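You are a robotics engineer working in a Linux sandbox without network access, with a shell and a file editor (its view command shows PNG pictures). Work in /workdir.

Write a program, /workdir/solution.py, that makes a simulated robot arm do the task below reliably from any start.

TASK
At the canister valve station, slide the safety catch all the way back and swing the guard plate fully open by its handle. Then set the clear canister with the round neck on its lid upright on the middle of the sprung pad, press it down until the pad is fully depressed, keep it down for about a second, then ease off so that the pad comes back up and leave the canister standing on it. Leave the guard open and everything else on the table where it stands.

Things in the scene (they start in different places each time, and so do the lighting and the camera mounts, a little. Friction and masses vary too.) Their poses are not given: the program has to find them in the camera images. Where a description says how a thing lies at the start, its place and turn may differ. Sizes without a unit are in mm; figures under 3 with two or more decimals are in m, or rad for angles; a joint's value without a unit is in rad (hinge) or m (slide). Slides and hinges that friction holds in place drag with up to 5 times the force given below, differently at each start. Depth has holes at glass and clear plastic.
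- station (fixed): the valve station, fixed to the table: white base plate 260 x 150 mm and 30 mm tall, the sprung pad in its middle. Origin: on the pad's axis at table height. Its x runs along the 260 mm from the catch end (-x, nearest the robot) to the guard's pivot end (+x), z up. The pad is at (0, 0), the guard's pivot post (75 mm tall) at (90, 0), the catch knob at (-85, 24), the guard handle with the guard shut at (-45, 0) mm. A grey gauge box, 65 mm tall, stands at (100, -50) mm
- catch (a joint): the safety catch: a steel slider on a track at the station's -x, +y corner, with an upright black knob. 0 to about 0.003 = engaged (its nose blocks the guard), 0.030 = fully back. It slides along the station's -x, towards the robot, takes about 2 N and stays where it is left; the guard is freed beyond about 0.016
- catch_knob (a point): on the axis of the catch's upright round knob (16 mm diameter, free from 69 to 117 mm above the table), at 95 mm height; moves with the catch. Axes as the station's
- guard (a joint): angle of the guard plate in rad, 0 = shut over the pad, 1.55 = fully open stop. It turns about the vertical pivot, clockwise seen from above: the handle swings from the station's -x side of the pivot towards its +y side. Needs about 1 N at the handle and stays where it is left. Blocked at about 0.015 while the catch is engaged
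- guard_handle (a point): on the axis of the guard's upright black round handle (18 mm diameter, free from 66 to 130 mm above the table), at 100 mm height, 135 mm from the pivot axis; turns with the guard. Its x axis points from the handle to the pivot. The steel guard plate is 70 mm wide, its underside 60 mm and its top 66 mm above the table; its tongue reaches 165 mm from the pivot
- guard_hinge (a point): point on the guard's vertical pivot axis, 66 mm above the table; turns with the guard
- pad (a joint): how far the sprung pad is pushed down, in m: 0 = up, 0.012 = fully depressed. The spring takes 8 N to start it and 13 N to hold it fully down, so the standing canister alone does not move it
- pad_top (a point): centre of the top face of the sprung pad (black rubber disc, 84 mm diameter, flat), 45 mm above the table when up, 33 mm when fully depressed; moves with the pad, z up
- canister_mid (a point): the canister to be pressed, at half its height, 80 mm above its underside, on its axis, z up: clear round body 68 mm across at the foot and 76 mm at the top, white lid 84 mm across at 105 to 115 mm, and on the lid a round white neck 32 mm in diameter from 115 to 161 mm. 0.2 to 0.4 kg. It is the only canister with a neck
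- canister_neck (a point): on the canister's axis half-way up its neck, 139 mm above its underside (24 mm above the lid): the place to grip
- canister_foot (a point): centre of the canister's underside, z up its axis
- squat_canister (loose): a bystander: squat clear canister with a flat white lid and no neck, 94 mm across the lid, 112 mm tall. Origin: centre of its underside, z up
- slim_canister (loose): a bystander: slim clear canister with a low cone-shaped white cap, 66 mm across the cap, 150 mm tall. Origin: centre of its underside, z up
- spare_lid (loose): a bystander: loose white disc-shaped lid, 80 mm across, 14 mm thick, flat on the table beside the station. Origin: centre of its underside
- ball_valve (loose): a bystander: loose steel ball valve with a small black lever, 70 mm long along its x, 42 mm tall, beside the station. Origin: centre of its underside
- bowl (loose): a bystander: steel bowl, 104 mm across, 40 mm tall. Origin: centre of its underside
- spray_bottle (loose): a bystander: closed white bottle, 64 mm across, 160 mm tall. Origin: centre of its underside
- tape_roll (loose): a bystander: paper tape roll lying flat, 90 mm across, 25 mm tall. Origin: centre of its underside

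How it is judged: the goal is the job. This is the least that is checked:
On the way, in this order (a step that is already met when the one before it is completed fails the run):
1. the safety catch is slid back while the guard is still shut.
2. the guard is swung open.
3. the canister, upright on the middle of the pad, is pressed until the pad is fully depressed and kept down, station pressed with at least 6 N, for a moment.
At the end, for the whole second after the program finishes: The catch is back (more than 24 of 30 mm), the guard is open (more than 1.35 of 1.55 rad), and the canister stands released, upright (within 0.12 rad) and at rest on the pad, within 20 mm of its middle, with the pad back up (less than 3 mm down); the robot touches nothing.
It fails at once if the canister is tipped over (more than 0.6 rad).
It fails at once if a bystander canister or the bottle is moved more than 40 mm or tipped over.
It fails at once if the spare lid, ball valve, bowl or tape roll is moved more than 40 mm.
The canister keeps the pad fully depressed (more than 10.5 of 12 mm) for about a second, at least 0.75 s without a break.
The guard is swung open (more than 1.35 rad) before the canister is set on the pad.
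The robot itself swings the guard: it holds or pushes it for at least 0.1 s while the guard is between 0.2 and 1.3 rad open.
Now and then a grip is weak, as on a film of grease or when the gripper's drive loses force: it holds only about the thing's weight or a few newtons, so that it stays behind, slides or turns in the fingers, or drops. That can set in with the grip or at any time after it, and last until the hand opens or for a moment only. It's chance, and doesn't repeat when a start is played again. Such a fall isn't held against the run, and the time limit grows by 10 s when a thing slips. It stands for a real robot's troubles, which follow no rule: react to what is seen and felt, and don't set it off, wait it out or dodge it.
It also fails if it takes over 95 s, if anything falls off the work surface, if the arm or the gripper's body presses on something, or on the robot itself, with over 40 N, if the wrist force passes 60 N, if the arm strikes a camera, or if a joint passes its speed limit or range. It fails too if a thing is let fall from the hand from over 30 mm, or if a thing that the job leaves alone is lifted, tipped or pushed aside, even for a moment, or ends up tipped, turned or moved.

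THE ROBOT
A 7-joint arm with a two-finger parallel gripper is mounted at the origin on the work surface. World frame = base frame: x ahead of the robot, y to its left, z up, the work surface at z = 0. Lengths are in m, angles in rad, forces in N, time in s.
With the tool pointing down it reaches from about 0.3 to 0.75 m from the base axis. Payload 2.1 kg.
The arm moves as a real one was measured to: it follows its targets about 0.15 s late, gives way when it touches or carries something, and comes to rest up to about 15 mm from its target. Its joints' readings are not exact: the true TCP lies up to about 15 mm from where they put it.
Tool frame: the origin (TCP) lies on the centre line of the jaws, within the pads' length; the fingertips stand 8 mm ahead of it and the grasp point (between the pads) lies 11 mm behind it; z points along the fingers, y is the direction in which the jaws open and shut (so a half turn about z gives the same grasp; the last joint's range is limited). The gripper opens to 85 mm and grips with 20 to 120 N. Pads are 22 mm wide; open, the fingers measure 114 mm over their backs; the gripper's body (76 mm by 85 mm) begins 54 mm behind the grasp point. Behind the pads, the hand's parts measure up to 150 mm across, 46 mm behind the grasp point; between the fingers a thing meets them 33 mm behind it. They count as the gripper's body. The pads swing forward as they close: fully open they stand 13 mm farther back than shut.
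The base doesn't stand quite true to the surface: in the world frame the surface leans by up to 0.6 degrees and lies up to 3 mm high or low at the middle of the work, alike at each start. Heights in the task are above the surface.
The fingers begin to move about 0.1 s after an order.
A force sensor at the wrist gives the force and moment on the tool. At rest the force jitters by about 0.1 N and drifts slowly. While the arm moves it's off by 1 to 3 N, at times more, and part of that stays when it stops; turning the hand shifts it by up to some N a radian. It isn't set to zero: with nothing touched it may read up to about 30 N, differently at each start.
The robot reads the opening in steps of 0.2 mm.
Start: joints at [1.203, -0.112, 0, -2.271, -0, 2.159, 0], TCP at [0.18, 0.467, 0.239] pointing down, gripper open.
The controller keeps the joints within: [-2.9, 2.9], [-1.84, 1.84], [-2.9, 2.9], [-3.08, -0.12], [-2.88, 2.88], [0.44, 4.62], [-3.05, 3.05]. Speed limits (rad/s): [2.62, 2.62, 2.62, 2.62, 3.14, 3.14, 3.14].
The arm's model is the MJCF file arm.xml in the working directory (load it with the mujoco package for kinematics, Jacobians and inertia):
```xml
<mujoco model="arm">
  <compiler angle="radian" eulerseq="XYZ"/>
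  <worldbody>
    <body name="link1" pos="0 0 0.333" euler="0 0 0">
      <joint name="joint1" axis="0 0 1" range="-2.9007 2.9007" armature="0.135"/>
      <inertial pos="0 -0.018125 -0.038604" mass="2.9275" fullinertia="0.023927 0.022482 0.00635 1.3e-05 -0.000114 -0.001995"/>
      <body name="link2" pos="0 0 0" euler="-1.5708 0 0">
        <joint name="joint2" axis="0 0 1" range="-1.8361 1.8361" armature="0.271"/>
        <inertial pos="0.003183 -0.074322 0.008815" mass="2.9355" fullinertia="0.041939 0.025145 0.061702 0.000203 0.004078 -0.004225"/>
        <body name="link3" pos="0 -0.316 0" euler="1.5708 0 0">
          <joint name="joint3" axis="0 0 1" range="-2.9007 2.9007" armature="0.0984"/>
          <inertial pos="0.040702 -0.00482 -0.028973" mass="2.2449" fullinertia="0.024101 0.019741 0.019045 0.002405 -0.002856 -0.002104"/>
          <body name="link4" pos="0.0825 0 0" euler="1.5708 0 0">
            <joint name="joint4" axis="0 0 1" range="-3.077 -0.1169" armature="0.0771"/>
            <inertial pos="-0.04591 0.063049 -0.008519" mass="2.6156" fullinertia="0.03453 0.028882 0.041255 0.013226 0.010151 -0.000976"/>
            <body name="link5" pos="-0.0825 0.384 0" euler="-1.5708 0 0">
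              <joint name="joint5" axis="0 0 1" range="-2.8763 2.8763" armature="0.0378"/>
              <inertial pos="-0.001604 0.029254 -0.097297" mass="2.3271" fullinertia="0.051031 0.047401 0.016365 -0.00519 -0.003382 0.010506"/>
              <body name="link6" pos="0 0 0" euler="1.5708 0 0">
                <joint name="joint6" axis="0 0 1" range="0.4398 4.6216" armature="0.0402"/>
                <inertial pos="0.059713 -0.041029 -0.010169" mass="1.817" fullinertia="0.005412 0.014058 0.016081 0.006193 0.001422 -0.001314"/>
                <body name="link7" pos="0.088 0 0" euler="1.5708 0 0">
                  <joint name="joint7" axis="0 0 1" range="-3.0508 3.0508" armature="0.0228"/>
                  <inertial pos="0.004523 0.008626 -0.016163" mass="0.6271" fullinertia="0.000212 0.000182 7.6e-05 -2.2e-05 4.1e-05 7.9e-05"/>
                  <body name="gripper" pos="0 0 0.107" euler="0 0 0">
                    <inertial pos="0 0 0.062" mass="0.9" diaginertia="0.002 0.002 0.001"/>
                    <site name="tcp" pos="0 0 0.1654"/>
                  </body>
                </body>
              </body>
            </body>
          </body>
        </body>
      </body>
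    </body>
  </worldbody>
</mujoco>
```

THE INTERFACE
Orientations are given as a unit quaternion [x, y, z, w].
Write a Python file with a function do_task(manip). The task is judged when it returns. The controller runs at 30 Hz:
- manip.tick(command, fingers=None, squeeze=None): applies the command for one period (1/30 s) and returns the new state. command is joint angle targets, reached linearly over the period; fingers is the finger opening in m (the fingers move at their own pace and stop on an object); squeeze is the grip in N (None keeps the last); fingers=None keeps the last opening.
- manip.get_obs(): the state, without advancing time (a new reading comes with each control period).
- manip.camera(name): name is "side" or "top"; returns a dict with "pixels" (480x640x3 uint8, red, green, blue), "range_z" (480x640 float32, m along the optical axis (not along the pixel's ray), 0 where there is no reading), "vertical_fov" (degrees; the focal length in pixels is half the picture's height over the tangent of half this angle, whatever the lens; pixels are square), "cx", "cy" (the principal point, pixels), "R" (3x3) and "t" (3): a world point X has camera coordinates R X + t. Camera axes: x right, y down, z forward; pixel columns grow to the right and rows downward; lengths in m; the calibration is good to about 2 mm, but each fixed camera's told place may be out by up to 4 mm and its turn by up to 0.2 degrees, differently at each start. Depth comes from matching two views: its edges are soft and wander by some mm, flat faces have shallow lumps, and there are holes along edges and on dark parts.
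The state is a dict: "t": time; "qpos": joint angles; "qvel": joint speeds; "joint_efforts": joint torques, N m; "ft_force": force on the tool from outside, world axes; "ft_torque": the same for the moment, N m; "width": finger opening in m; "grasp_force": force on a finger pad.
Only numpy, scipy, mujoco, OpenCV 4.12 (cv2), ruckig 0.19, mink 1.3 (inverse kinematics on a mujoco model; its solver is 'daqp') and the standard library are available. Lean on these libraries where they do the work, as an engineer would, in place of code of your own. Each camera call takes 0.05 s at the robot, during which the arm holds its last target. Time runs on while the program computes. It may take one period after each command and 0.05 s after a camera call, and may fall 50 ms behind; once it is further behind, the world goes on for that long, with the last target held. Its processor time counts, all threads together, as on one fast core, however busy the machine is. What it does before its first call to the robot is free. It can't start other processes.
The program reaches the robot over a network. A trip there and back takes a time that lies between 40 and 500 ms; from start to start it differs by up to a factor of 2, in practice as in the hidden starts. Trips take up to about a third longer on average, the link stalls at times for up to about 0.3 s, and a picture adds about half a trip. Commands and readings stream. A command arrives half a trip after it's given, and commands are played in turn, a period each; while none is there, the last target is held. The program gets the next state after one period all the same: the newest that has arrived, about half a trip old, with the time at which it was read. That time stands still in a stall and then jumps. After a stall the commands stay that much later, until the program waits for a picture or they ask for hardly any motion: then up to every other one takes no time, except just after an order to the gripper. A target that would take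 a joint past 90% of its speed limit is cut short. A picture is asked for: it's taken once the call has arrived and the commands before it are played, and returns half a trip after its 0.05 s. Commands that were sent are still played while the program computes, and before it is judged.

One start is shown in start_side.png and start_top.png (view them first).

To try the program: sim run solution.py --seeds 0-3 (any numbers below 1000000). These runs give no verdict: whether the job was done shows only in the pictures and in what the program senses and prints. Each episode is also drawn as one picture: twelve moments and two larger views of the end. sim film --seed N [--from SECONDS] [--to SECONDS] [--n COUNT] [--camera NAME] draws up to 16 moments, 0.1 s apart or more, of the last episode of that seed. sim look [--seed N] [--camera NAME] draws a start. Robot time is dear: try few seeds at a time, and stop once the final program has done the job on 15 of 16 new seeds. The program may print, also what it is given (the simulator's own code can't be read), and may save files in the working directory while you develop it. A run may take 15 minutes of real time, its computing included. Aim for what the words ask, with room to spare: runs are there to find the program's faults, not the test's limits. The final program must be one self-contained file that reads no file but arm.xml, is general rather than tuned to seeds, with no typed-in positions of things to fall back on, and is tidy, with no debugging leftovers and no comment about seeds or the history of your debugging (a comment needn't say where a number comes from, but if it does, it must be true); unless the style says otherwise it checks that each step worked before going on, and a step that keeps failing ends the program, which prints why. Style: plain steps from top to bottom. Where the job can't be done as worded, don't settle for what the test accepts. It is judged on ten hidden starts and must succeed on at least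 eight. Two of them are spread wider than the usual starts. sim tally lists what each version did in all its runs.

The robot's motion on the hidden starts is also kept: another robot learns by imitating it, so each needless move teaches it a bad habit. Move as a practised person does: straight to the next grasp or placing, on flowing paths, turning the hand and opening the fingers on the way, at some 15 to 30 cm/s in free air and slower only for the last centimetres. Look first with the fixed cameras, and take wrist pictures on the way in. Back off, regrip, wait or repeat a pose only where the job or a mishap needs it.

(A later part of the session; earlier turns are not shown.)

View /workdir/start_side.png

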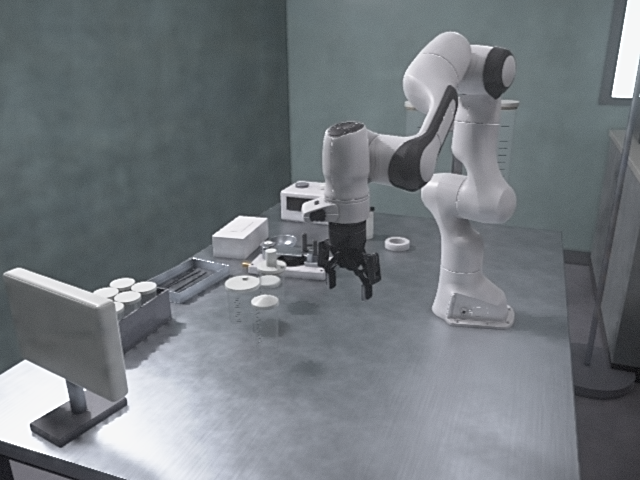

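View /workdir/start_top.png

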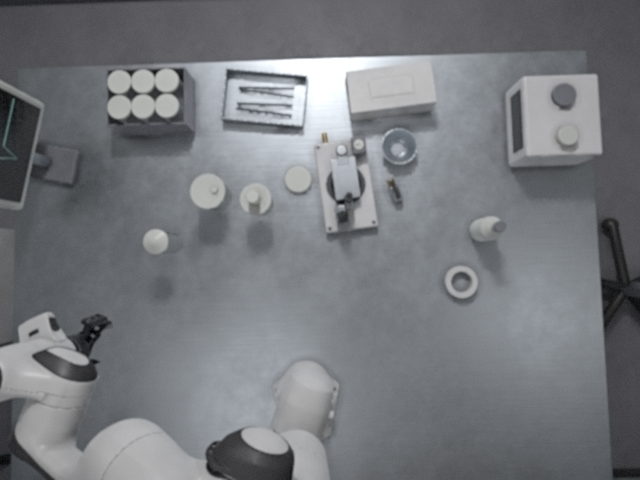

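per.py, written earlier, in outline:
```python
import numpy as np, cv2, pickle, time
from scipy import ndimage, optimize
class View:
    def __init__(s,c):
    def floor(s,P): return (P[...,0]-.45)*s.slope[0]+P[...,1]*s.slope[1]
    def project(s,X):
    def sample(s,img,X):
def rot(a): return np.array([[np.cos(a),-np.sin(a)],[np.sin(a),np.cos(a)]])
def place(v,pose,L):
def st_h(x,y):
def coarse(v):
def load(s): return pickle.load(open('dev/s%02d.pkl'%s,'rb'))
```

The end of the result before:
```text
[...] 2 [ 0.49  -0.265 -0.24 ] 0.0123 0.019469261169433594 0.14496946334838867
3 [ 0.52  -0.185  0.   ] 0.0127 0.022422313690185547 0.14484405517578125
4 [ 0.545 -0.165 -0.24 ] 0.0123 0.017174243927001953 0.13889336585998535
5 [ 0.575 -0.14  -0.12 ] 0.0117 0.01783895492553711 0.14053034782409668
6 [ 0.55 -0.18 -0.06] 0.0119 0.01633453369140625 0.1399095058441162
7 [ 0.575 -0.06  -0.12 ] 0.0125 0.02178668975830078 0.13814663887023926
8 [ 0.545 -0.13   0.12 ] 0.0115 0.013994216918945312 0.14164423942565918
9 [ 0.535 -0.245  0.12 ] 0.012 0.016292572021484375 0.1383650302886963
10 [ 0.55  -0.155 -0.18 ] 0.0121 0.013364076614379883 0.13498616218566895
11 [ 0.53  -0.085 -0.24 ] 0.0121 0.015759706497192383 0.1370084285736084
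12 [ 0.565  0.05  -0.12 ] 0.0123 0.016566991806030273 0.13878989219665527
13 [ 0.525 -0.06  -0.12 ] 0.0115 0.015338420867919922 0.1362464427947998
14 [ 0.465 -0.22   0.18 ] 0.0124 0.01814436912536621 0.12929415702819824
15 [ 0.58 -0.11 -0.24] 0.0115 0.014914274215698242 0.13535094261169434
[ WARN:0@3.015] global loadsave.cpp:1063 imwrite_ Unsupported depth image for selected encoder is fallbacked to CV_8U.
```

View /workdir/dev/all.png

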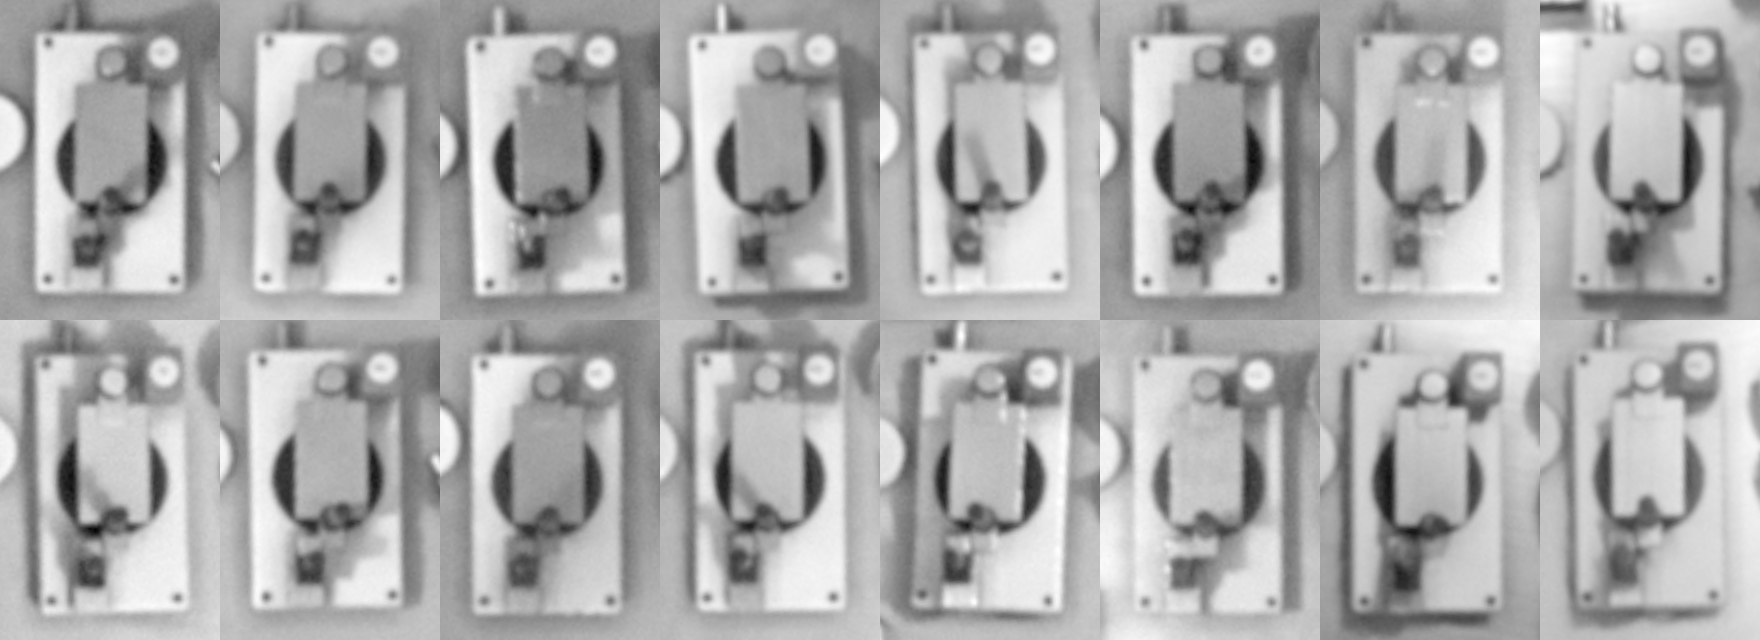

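```bash
cd /workdir; cat > per2.py <<'E'
from per import *
def ring(c,r,a,z=.03): return np.c_[c[0]+r*np.cos(a),c[1]+r*np.sin(a),np.full(len(a),z)]
def refine(v,p,sx=.118,sy=.063,R=.055):
    img=np.log(cv2.GaussianBlur(v.grey,(0,0),.6)+10)
    a=np.arange(8)*np.pi/4; arc=np.r_[np.linspace(1.,2.2,9),-np.linspace(1.,2.2,9)]
    L=[];W=[]
    for c in ((sx,sy),(-sx,sy),(-sx,-sy)):
        L+=[ring(c,.001,a),ring(c,.008,a)];W+=[np.full(8,-1/8),np.full(8,1/8)]
    L+=[ring((0,0),R-.003,arc),ring((0,0),R+.003,arc)];W+=[np.full(18,-1/18),np.full(18,1/18)]
    L=np.vstack(L);W=np.concatenate(W)
    f=lambda q:-v.sample(img,place(v,q,L))@W
    best=min((optimize.minimize(f,p+[0,0,d],method='Nelder-Mead',options=dict(initial_simplex=p+[0,0,d]+np.vstack([np.zeros(3),np.diag([.003,.003,.02])]),xatol=1e-4,fatol=1e-3)) for d in(-.03,0,.03)),key=lambda r:r.fun)
    return best.x,-best.fun
if __name__=='__main__':
    ims=[];hs=[];ps=[]
    for s in range(16):
        d=load(s);v=View(d['top'][0]); p0,e=coarse(v); t=time.time();p,sc=refine(v,p0);t=time.time()-t; p2,_=refine(View(d['top'][1]),p0); print(s,p.round(4),(p-p0).round(4),(p2-p).round(4),round(sc,2),t)
        r=rect(v,p,.03); ims.append(r/np.percentile(r,98)*240); hs.append(rect(v,p,.06,np.where(v.ok,v.h,np.nan)));ps.append(p)
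    np.save('dev/poses',ps)
    m=np.mean(ims,0);h=np.nanmean(hs,0)
    o=np.hstack([np.dstack([m]*3).astype(np.uint8),cv2.applyColorMap(np.clip(h/.12*255,0,255).astype(np.uint8),cv2.COLORMAP_TURBO)])
    o=cv2.resize(o,None,fx=3,fy=3,interpolation=cv2.INTER_CUBIC)
    for c in ((118,63),(-118,63),(-118,-63),(0,0),(90,0),(-85,24),(-45,0)): cv2.circle(o,((110-c[1])*3+1,(160-c[0])*3+1),3,(0,0,255),-1)
    cv2.circle(o,(331,481),165,(0,0,255))
    cv2.imwrite('dev/all.png',o)
    # side zooms
    z=[]
    for s in (1,5,7,12,13,15):
        v=View(load(s)['side'][0]);u=v.project(np.r_[ps[s][:2],.05]).astype(int)
        z.append(cv2.resize(v.rgb[u[1]-45:u[1]+35,u[0]-55:u[0]+55,::-1],None,fx=5,fy=5,interpolation=cv2.INTER_CUBIC))
    cv2.imwrite('dev/b.png',np.vstack([np.hstack(z[:3]),np.hstack(z[3:])]))
E
python per2.py
```

View /workdir/dev/all.png

View /workdir/dev/b.png

```text
0 [ 0.504  -0.1404 -0.2433] [-0.001  -0.0004 -0.0033] [-0.     -0.0001  0.0005] 1.8 0.011424779891967773
1 [ 0.5395 -0.0201  0.2254] [-0.0005 -0.0001 -0.0146] [0.     0.0001 0.0002] 1.49 0.01024484634399414
2 [ 0.4881 -0.2624 -0.2052] [-0.0019  0.0026  0.0348] [-0.0002  0.     -0.0004] 1.8 0.01026773452758789
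3 [ 0.5195 -0.185   0.0416] [-0.0005 -0.      0.0416] [-0.      0.0001 -0.0007] 1.61 0.010545015335083008
4 [ 0.5452 -0.1655 -0.2122] [ 0.0002 -0.0005  0.0278] [-0.      0.     -0.0002] 1.43 0.010621070861816406
5 [ 0.5733 -0.1378 -0.1091] [-0.0017  0.0022  0.0109] [0.     0.0001 0.0006] 1.87 0.009345531463623047
6 [ 0.5494 -0.1793 -0.0602] [-0.0006  0.0007 -0.0002] [-0.0003 -0.     -0.0006] 1.39 0.009512901306152344
7 [ 0.5741 -0.0576 -0.1342] [-0.0009  0.0024 -0.0142] [ 0.0001  0.     -0.0001] 1.32 0.009515047073364258
8 [ 0.5444 -0.1315  0.1427] [-0.0006 -0.0015  0.0227] [-0.0002 -0.0002 -0.0025] 1.66 0.010521650314331055
9 [ 0.5372 -0.2419  0.1349] [0.0022 0.0031 0.0149] [ 0.     -0.      0.0001] 1.73 0.009938955307006836
10 [ 0.5482 -0.1516 -0.1786] [-0.0018  0.0034  0.0014] [-0.      0.      0.0001] 1.54 0.009505748748779297
11 [ 0.5314 -0.0846 -0.2351] [0.0014 0.0004 0.0049] [0.     0.     0.0001] 1.63 0.008754968643188477
12 [ 0.5658  0.0501 -0.1626] [ 0.0008  0.0001 -0.0426] [ 0.      0.0002 -0.0015] 1.63 0.011157512664794922
13 [ 0.5219 -0.0576 -0.12  ] [-0.0031  0.0024  0.    ] [0.     0.     0.0004] 1.28 0.010295391082763672
14 [ 0.4622 -0.2178  0.1802] [-0.0028  0.0022  0.0002] [ 0.0001  0.0001 -0.0012] 1.52 0.011297464370727539
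15 [ 0.5831 -0.1091 -0.2248] [0.0031 0.0009 0.0152] [0. 0. 0.] 1.24 0.008135557174682617
```

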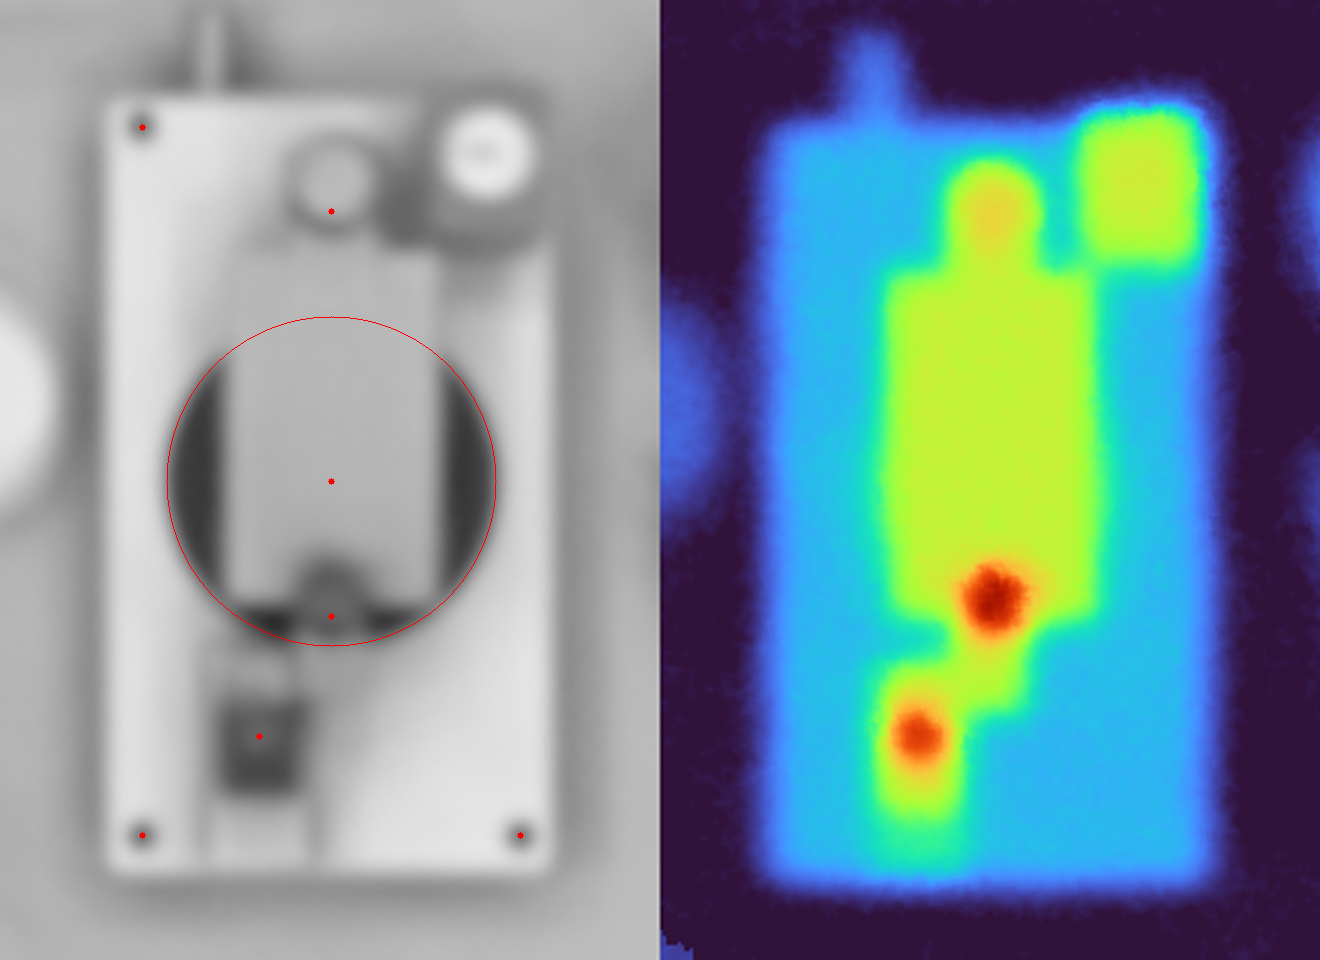

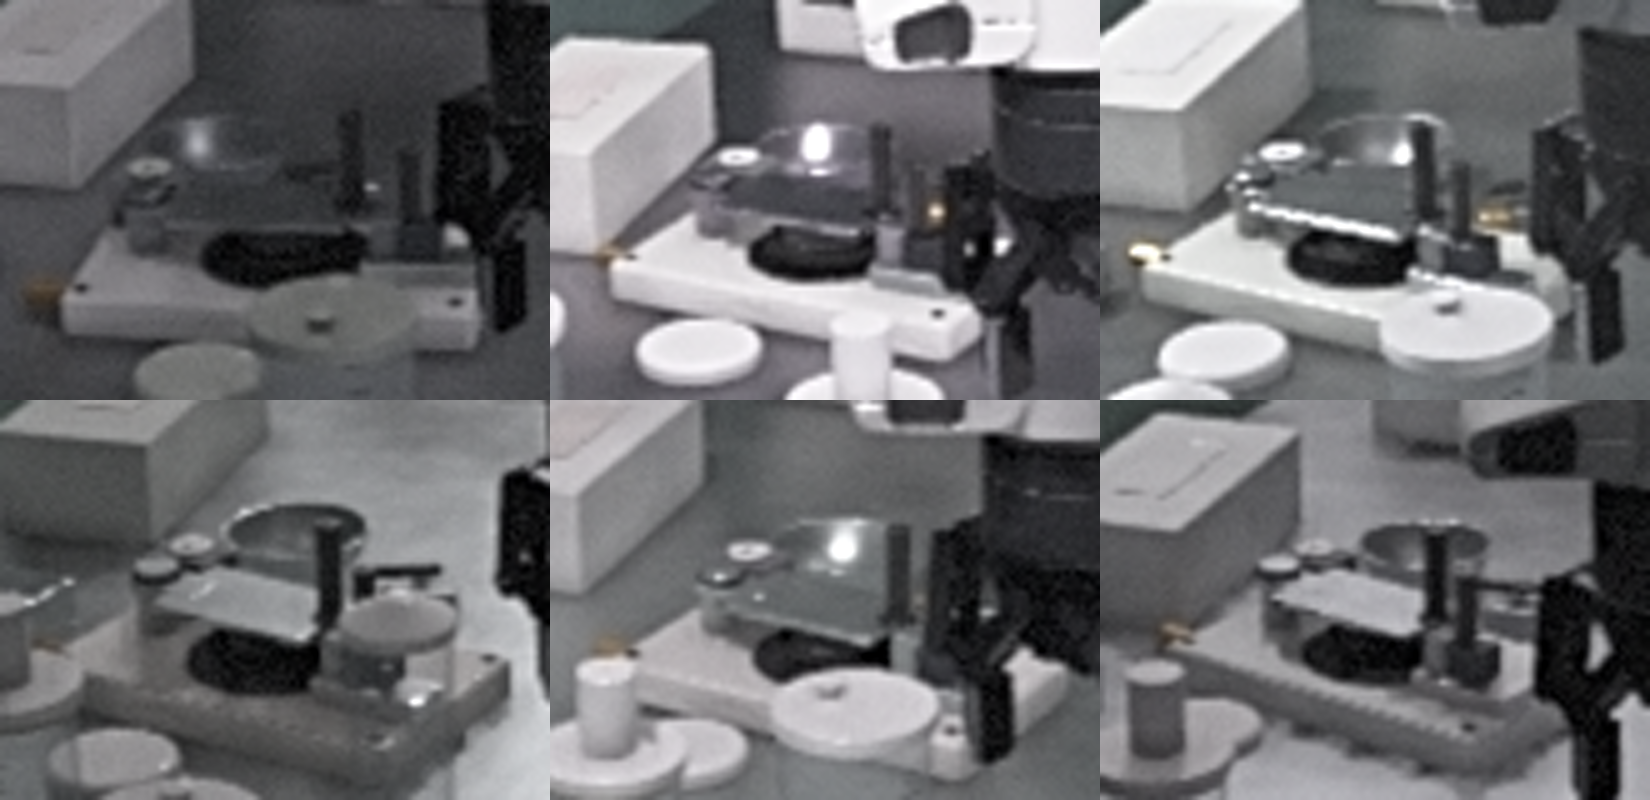

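```bash
cd /workdir; cat > exp1.py <<'E'
import numpy as np, pickle, os, mujoco, mink, sys
sys.path.insert(0,'/workdir')
exec(open('per.py').read().split("if __name__")[0]); exec(open('per2.py').read().split("if __name__")[0].replace('from per import *',''))
model=mujoco.MjModel.from_xml_path('arm.xml'); cfg=mink.Configuration(model)
task=mink.FrameTask('tcp','site',1.,.5,lm_damping=1e-4); post=mink.PostureTask(model,[0,0,.02,0,0,0,0])
post.set_target(np.zeros(7))
def fk(q):
    cfg.update(q);T=cfg.get_transform_frame_to_world('tcp','site');return T.translation(),T.rotation().as_matrix()
def down(a): return np.array([[np.cos(a),np.sin(a),0],[np.sin(a),-np.cos(a),0],[0,0,-1]])
def ik(p,a,q):
    cfg.update(q);task.set_target(mink.SE3.from_rotation_and_translation(mink.SO3.from_matrix(down(a)),p))
    for i in range(3): cfg.integrate_inplace(mink.solve_ik(cfg,[task,post],1.,'daqp',1e-6),1.)
    return cfg.q.copy()
def do_task(m):
    o=m.get_obs(); D={'pics':[],'log':[]}
    def pics():
        D['pics'].append(dict(top=m.camera('top'),side=m.camera('side'),obs=m.get_obs()))
    pics(); v=View(D['pics'][0]['top']); st,_=refine(v,coarse(v)[0]); D['st']=st
    S=dict(q=o['qpos'].copy()); p,R=fk(S['q']); S['p']=p; S['a']=np.arctan2(R[1,0],R[0,0]); print(p,S['a'],st)
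    def go(p,a,T,hold,w=None):
        n=int(T*30)
        for i in range(1,n+hold+1):
            u=min(1,i/n);u=u**3*(10-15*u+6*u*u)
            pp=S['p']+(p-S['p'])*u; S['q']=ik(pp,S['a']+(a-S['a'])*u,S['q'])
            o=m.tick(S['q'],w); D['log'].append((pp,S['q'],o))
        S['p']=p;S['a']=a
        print('err',((fk(o['qpos'])[0]-p)*1000).round(1),((o['qpos']-S['q'])*1000).round(1),o['ft_force'].round(1))
    go(place(v,st,[-.085,.024,.22]),st[2],2.6,20,.06);pics()
    go(place(v,st,[-.085,.024,.16]),st[2],.7,20);pics()
    go(place(v,st,[-.085,.024,.16]),st[2]+1.57,1.3,20);pics()
    pickle.dump(D,open('dev/e1_%d.pkl'%round(st[0]*1e4),'wb'))
E
sim run exp1.py --seeds 0-3; ls dev pics
```

```text
seed 0: ran (9.28 s, 0.17 s of it while the program computed)
  peaks (forces smoothed over 0.04 s; joint_speed as a share of its limit): {'wrist_N': 1.33, 'joint_speed': 0.68}
  printed:
    [0.17975931 0.46652801 0.23793213] 1.2029935360093833 [ 0.50401351 -0.14040977 -0.24333523]
    err [-4.2  0.8 -2.2] [ 17.3  -4.5 -18.   -8.6  -4.4  -3.8 -20.2] [ 12.6   6.4 -23. ]
    err [-2.9  0.2 -4.2] [ 17.   12.9 -18.    6.6  -4.4 -14.4 -20.2] [ 12.7   6.3 -23. ]
    err [-2.7  1.  -4.2] [ 14.7  12.9 -13.6   6.6  -4.4 -14.4  20.5] [  6.5  13.8 -22.6]
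seed 1: ran (9.33 s, 0.18 s of it while the program computed)
  peaks (forces smoothed over 0.04 s; joint_speed as a share of its limit): {'wrist_N': 1.34, 'joint_speed': 0.68}
  printed:
    [0.17976116 0.46652947 0.23792583] 1.203006868538076 [ 0.53947524 -0.02010093  0.22541055]
    err [-4.7  1.5 -2. ] [ 18.9  -5.6 -17.1  -9.2  -0.9  -4.9   8. ] [ -2.5 -13.4  -5.9]
    err [-2.9  1.1 -4.5] [ 18.7  13.1 -17.1   6.5  -0.9 -14.1   8. ] [ -2.4 -13.5  -5.7]
    err [-2.9  1.2 -4.5] [ 16.3  13.1 -14.5   6.5  -0.9 -14.1  19.4] [  3.7 -10.8  -5.9]
seed 2: ran (9.26 s, 0.18 s of it while the program computed)
  peaks (forces smoothed over 0.04 s; joint_speed as a share of its limit): {'wrist_N': 1.3, 'joint_speed': 0.68}
  printed:
    [0.17975626 0.46653727 0.23793012] 1.2030247482509155 [ 0.48805058 -0.2624316  -0.20518551]
    err [-2.9  0.  -2.8] [ 17.6  -2.7 -18.3 -10.2  -9.4   6.  -18.6] [ -2.3  -6.1 -19.3]
    err [-3.1  0.  -4.6] [ 17.1  13.6 -18.3   7.2  -9.4 -14.6 -18.6] [ -2.6  -5.9 -19.5]
    err [-2.7  0.8 -4.6] [ 14.9  13.5 -14.    7.2  -9.4 -14.5  22.4] [ -0.6  -4.7 -19.5]
seed 3: ran (9.04 s, 0.17 s of it while the program computed)
  peaks (forces smoothed over 0.04 s; joint_speed as a share of its limit): {'wrist_N': 1.24, 'joint_speed': 0.68}
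  printed:
    [0.17975962 0.46653206 0.2379294 ] 1.2029910020132097 [ 0.5194532  -0.18500222  0.0415951 ]
    err [-3.   1.2 -2.6] [ 18.5  -3.6 -17.8 -10.   -5.3   2.8  -0.8] [ 6.6 -1.8  0.3]
    err [-2.7  0.8 -4.6] [ 18.2  13.4 -17.8   7.1  -5.3 -14.8  -0.9] [ 6.5 -1.6  0.1]
    err [-2.6  1.2 -4.6] [ 15.8  13.4 -14.5   7.1  -5.4 -14.8  20.9] [ 5.8 -0.   0.2]
seed 0 drawn, picture: /workdir/pics/film_20_0.png
seed 1 drawn, picture: /workdir/pics/film_20_1.png
seed 2 drawn, picture: /workdir/pics/film_20_2.png
seed 3 drawn, picture: /workdir/pics/film_20_3.png
4 run
dev:
all.png
b.png
e1_4881.pkl
e1_5040.pkl
e1_5195.pkl
e1_5395.pkl
o.txt
poses.npy
s00.pkl
s01.pkl
s02.pkl
s03.pkl
s04.pkl
s05.pkl
s06.pkl
s07.pkl
s08.pkl
s09.pkl
s10.pkl
s11.pkl
s12.pkl
s13.pkl
s14.pkl
s15.pkl
v_side.png
v_top.png

pics:
film_20_0.png
film_20_1.png
film_20_2.png
film_20_3.png
```

```bash
cd /workdir; cat > an1.py <<'E'
exec(open('exp1.py').read())
import glob
rows=[];rows2=[]
for f in ['5040','5395','4881','5195']:
    D=pickle.load(open('dev/e1_%s.pkl'%f,'rb')); r1=[];r2=[]
    for P in D['pics']:
        p,R=fk(P['obs']['qpos'])
        for n,r in (('side',r1),('top',r2)):
            v=View(P[n]); c=v.project(p-R[:,2]*.12).astype(int); k=3 if n=='side' else 2.5
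            hw=78 if n=='side' else 94;hh=70 if n=='side' else 84
            M=np.array([[k,0,-k*(c[0]-hw)],[0,k,-k*(c[1]-hh)]],float)
            im=cv2.warpAffine((255*(v.rgb[...,::-1]/255)**.7).astype(np.uint8),M,(470,420),flags=cv2.INTER_CUBIC)
            for z in (0,.008,-.065,-.1654,-.2724):
                u=M@np.r_[v.project(p+R[:,2]*z),1]; cv2.circle(im,tuple(u.round().astype(int)),2,(0,0,255),-1)
            r.append(im)
    rows.append(np.hstack(r1));rows2.append(np.hstack(r2))
cv2.imwrite('dev/all.png',np.vstack(rows));cv2.imwrite('dev/b.png',np.vstack(rows2))
for i,(pp,q,o) in enumerate(D['log']):
    if i%4==0: print(i,round(o['t'],3),(pp*1e3).round(1),((fk(o['qpos'])[0]-pp)*1e3).round(1),((o['qpos']-q)*1e3).round(0),o['ft_force'].round(1),o['width'])
E
python an1.py
```

View /workdir/dev/all.png

View /workdir/dev/b.png

```text
0 0.417 [179.8 466.5 237.9] [ 0.  0. -0.] [-0.  2. -0.  3.  0. -4. -0.] [6.2 0.1 0.6] 0.085374
4 0.55 [180.4 465.  237.9] [-0.6  1.5  0. ] [ 2.  5. -0.  7.  0. -4. -1.] [6.6 0.2 0.7] 0.083997
8 0.692 [183.  458.4 237.7] [-3.3  8.  -0.1] [12. 21. -0. 24.  0. -6. -3.] [ 6.4 -0.1  0.6] 0.065025
12 0.817 [188.8 444.1 237.4] [-8.9 21.1 -0.9] [ 33.  53.   0.  57.  -0. -11.  -7.] [6.  0.5 0.3] 0.059976
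16 0.958 [198.2 420.7 236.8] [-13.4  37.4  -3.8] [ 57. 100.  -1. 102.   0. -15. -12.] [5.8 1.  0. ] 0.059976
20 1.092 [211.4 387.8 235.9] [-16.3  53.5  -5.6] [ 86. 146.  -4. 142.   0. -18. -14.] [ 6.7  0.6 -0.8] 0.059976
24 1.217 [228.3 345.8 234.8] [-20.4  69.8  -5.2] [127. 183.  -7. 171.  -0. -16.  -6.] [ 5.7  0.6 -0.4] 0.059976
28 1.35 [248.3 296.2 233.6] [-23.8  82.3  -4.1] [173. 201. -11. 178.  -0.  -7.  16.] [ 5.8 -0.2  2. ] 0.059976
32 1.483 [270.6 240.6 232.1] [-26.6  91.9  -3.3] [225. 197. -17. 162.  -0.   8.  53.] [ 7.3  0.3 -0.7] 0.059976
36 1.617 [294.5 181.3 230.6] [-27.8  97.5  -2.8] [275. 165. -23. 124.  -1.  18.  87.] [6.1 0.2 1.8] 0.059976
40 1.75 [318.8 120.7 229. ] [-28.9  98.2  -1.8] [308.  99. -30.  71.  -4.  12. 110.] [ 7.7 -1.4  1.6] 0.059976
44 1.892 [342.7  61.4 227.5] [-28.5  91.1  -0.1] [300.   7. -33.   6.  -5.  -3. 108.] [ 8.  -1.8 -2.4] 0.059976
48 2.017 [365.    5.8 226.1] [-32.1  87.9   2.1] [283. -76. -34. -50.  -5. -23.  93.] [6.5 0.5 1.9] 0.059976
52 2.15 [385.  -43.9 224.8] [-37.5  77.6   3.4] [ 235. -145.  -34. -103.   -5.  -38.   61.] [ 5.5 -1.5  1. ] 0.059976
56 2.292 [401.9 -85.8 223.7] [-36.3  63.6   6. ] [ 176. -175.  -34. -132.   -5.  -26.   28.] [ 8.  -1.8  0.8] 0.059976
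60 2.425 [ 415.1 -118.7  222.9] [-31.7  51.6   6.7] [ 133. -164.  -33. -132.   -5.  -11.   10.] [ 6.7 -3.3  1.9] 0.059976
64 2.558 [ 424.5 -142.2  222.3] [-24.9  38.2   4.4] [  97. -126.  -31. -111.   -5.   -1.    1.] [ 6.2 -1.9  0.7] 0.059976
68 2.683 [ 430.3 -156.5  221.9] [-18.4  26.    1.3] [ 69. -85. -29. -82.  -5.   3.   0.] [ 7.4 -2.3 -0.9] 0.059976
72 2.825 [ 432.9 -163.1  221.8] [-11.1  12.4  -1.3] [ 43. -41. -26. -46.  -5.   3.  -1.] [ 7.1 -1.9  0.4] 0.059976
76 2.95 [ 433.5 -164.5  221.7] [-6.3  4.1 -2.4] [ 27. -16. -23. -23.  -5.   3.  -1.] [ 6.6 -2.3 -0.3] 0.059976
80 3.083 [ 433.5 -164.6  221.7] [-3.7  0.7 -2.7] [ 20.  -5. -21. -11.  -5.   3.  -1.] [ 6.5 -1.9 -0.1] 0.059976
84 3.225 [ 433.5 -164.6  221.7] [-3.1  1.  -2.6] [ 19.  -4. -19. -10.  -5.   3.  -1.] [ 6.9 -2.   0.4] 0.059976
88 3.358 [ 433.5 -164.6  221.7] [-3.   1.3 -2.6] [ 19.  -4. -18. -10.  -5.   3.  -1.] [ 6.7 -1.9  0.2] 0.059976
92 3.483 [ 433.5 -164.6  221.7] [-3.   1.2 -2.6] [ 19.  -4. -18. -10.  -5.   3.  -1.] [ 6.7 -1.9  0.2] 0.059976
96 3.617 [ 433.5 -164.6  221.7] [-3.   1.2 -2.6] [ 18.  -4. -18. -10.  -5.   3.  -1.] [ 6.6 -1.8  0.1] 0.059976
100 3.992 [ 433.5 -164.6  220.3] [-3.   1.2 -1.2] [ 18.  -5. -18.  -8.  -5.  -1.  -1.] [ 6.6 -1.8  0.1] 0.059976
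104 4.125 [ 433.5 -164.6  209.1] [-3.   1.2 10. ] [ 19. -22. -18.   6.  -5. -32.  -1.] [ 6.4 -1.8  0.3] 0.059976
108 4.267 [ 433.5 -164.6  189. ] [-3.7  1.4 27.5] [ 18. -48. -18.  29.  -5. -87.  -1.] [ 7.4 -1.6  0.9] 0.059976
112 4.392 [ 433.5 -164.6  170.4] [-4.4  1.7 34.1] [  18.  -61.  -18.   37.   -5. -113.   -1.] [ 6.4 -1.9  1.4] 0.059976
116 4.533 [ 433.5 -164.6  162.2] [-5.3  2.  17.9] [ 18. -36. -18.  19.  -5. -75.  -1.] [ 5.9 -1.  -0.8] 0.059976
120 4.658 [ 433.5 -164.6  161.7] [-4.8  1.7  0.8] [ 18.  -1. -18.   7.  -5. -33.  -1.] [ 6.7 -1.5 -0.8] 0.059976
124 4.792 [ 433.5 -164.6  161.7] [-3.4  1.1 -5.1] [ 18.  14. -18.   7.  -5. -17.  -1.] [ 6.7 -1.7 -0.6] 0.059976
128 4.933 [ 433.5 -164.6  161.7] [-2.8  0.8 -4.6] [ 18.  14. -18.   7.  -5. -15.  -1.] [ 6.5 -1.5  0.2] 0.059976
132 5.058 [ 433.5 -164.6  161.7] [-2.7  0.8 -4.6] [ 18.  13. -18.   7.  -5. -15.  -1.] [ 6.4 -1.6  0.2] 0.059976
136 5.2 [ 433.5 -164.6  161.7] [-2.8  0.8 -4.6] [ 18.  13. -18.   7.  -5. -15.  -1.] [ 6.5 -1.6  0.1] 0.059976
140 5.583 [ 433.5 -164.6  161.7] [-2.7  0.8 -4.6] [ 18.  13. -18.   7.  -5. -15.   1.] [ 6.5 -1.5  0.2] 0.059976
144 5.708 [ 433.5 -164.6  161.7] [-2.7  0.8 -4.6] [ 18.  13. -18.   7.  -5. -15.  44.] [ 6.5 -1.5  0.2] 0.059976
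148 5.85 [ 433.5 -164.6  161.7] [-2.6  1.2 -4.6] [ 18.  13. -17.   7.  -5. -15. 167.] [ 6.5 -1.7  0.1] 0.059976
152 5.975 [ 433.5 -164.6  161.7] [-2.5  1.6 -4.6] [ 18.  13. -16.   7.  -5. -15. 323.] [ 7.  -1.   0.2] 0.059976
156 6.108 [ 433.5 -164.6  161.7] [-2.5  1.4 -4.6] [ 18.  13. -16.   7.  -5. -15. 457.] [ 7.  -1.7  1. ] 0.059976
160 6.242 [ 433.5 -164.6  161.7] [-2.6  1.1 -4.6] [ 17.  13. -16.   7.  -5. -15. 537.] [ 5.7 -0.5  0.7] 0.059976
164 6.375 [ 433.5 -164.6  161.7] [-2.8  0.8 -4.6] [ 16.  13. -16.   7.  -5. -15. 532.] [ 6.5  0.  -0.7] 0.059976
168 6.508 [ 433.5 -164.6  161.7] [-2.8  0.6 -4.6] [ 16.  13. -16.   7.  -5. -15. 446.] [ 6.  -0.9  0.6] 0.059976
172 6.642 [ 433.5 -164.6  161.7] [-2.8  0.6 -4.6] [ 16.  13. -16.   7.  -5. -15. 304.] [6.5 0.9 0.6] 0.059976
176 6.783 [ 433.5 -164.6  161.7] [-2.8  0.6 -4.6] [ 16.  13. -16.   7.  -5. -15. 147.] [ 6.6  0.3 -0.2] 0.059976
180 6.917 [ 433.5 -164.6  161.7] [-2.8  0.6 -4.6] [ 16.  13. -16.   7.  -5. -15.  60.] [6.3 0.  0.3] 0.059976
184 7.033 [ 433.5 -164.6  161.7] [-2.7  0.9 -4.6] [ 16.  13. -15.   7.  -5. -15.  33.] [ 5.8 -0.3  0.3] 0.059976
188 7.175 [ 433.5 -164.6  161.7] [-2.6  1.1 -4.6] [ 16.  13. -15.   7.  -5. -15.  24.] [ 5.6 -0.2  0.2] 0.059976
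192 7.308 [ 433.5 -164.6  161.7] [-2.6  1.2 -4.6] [ 16.  13. -15.   7.  -5. -15.  22.] [ 5.8 -0.3  0.1] 0.059976
196 7.433 [ 433.5 -164.6  161.7] [-2.6  1.2 -4.6] [ 16.  13. -14.   7.  -5. -15.  21.] [5.9 0.  0.2] 0.059976
```

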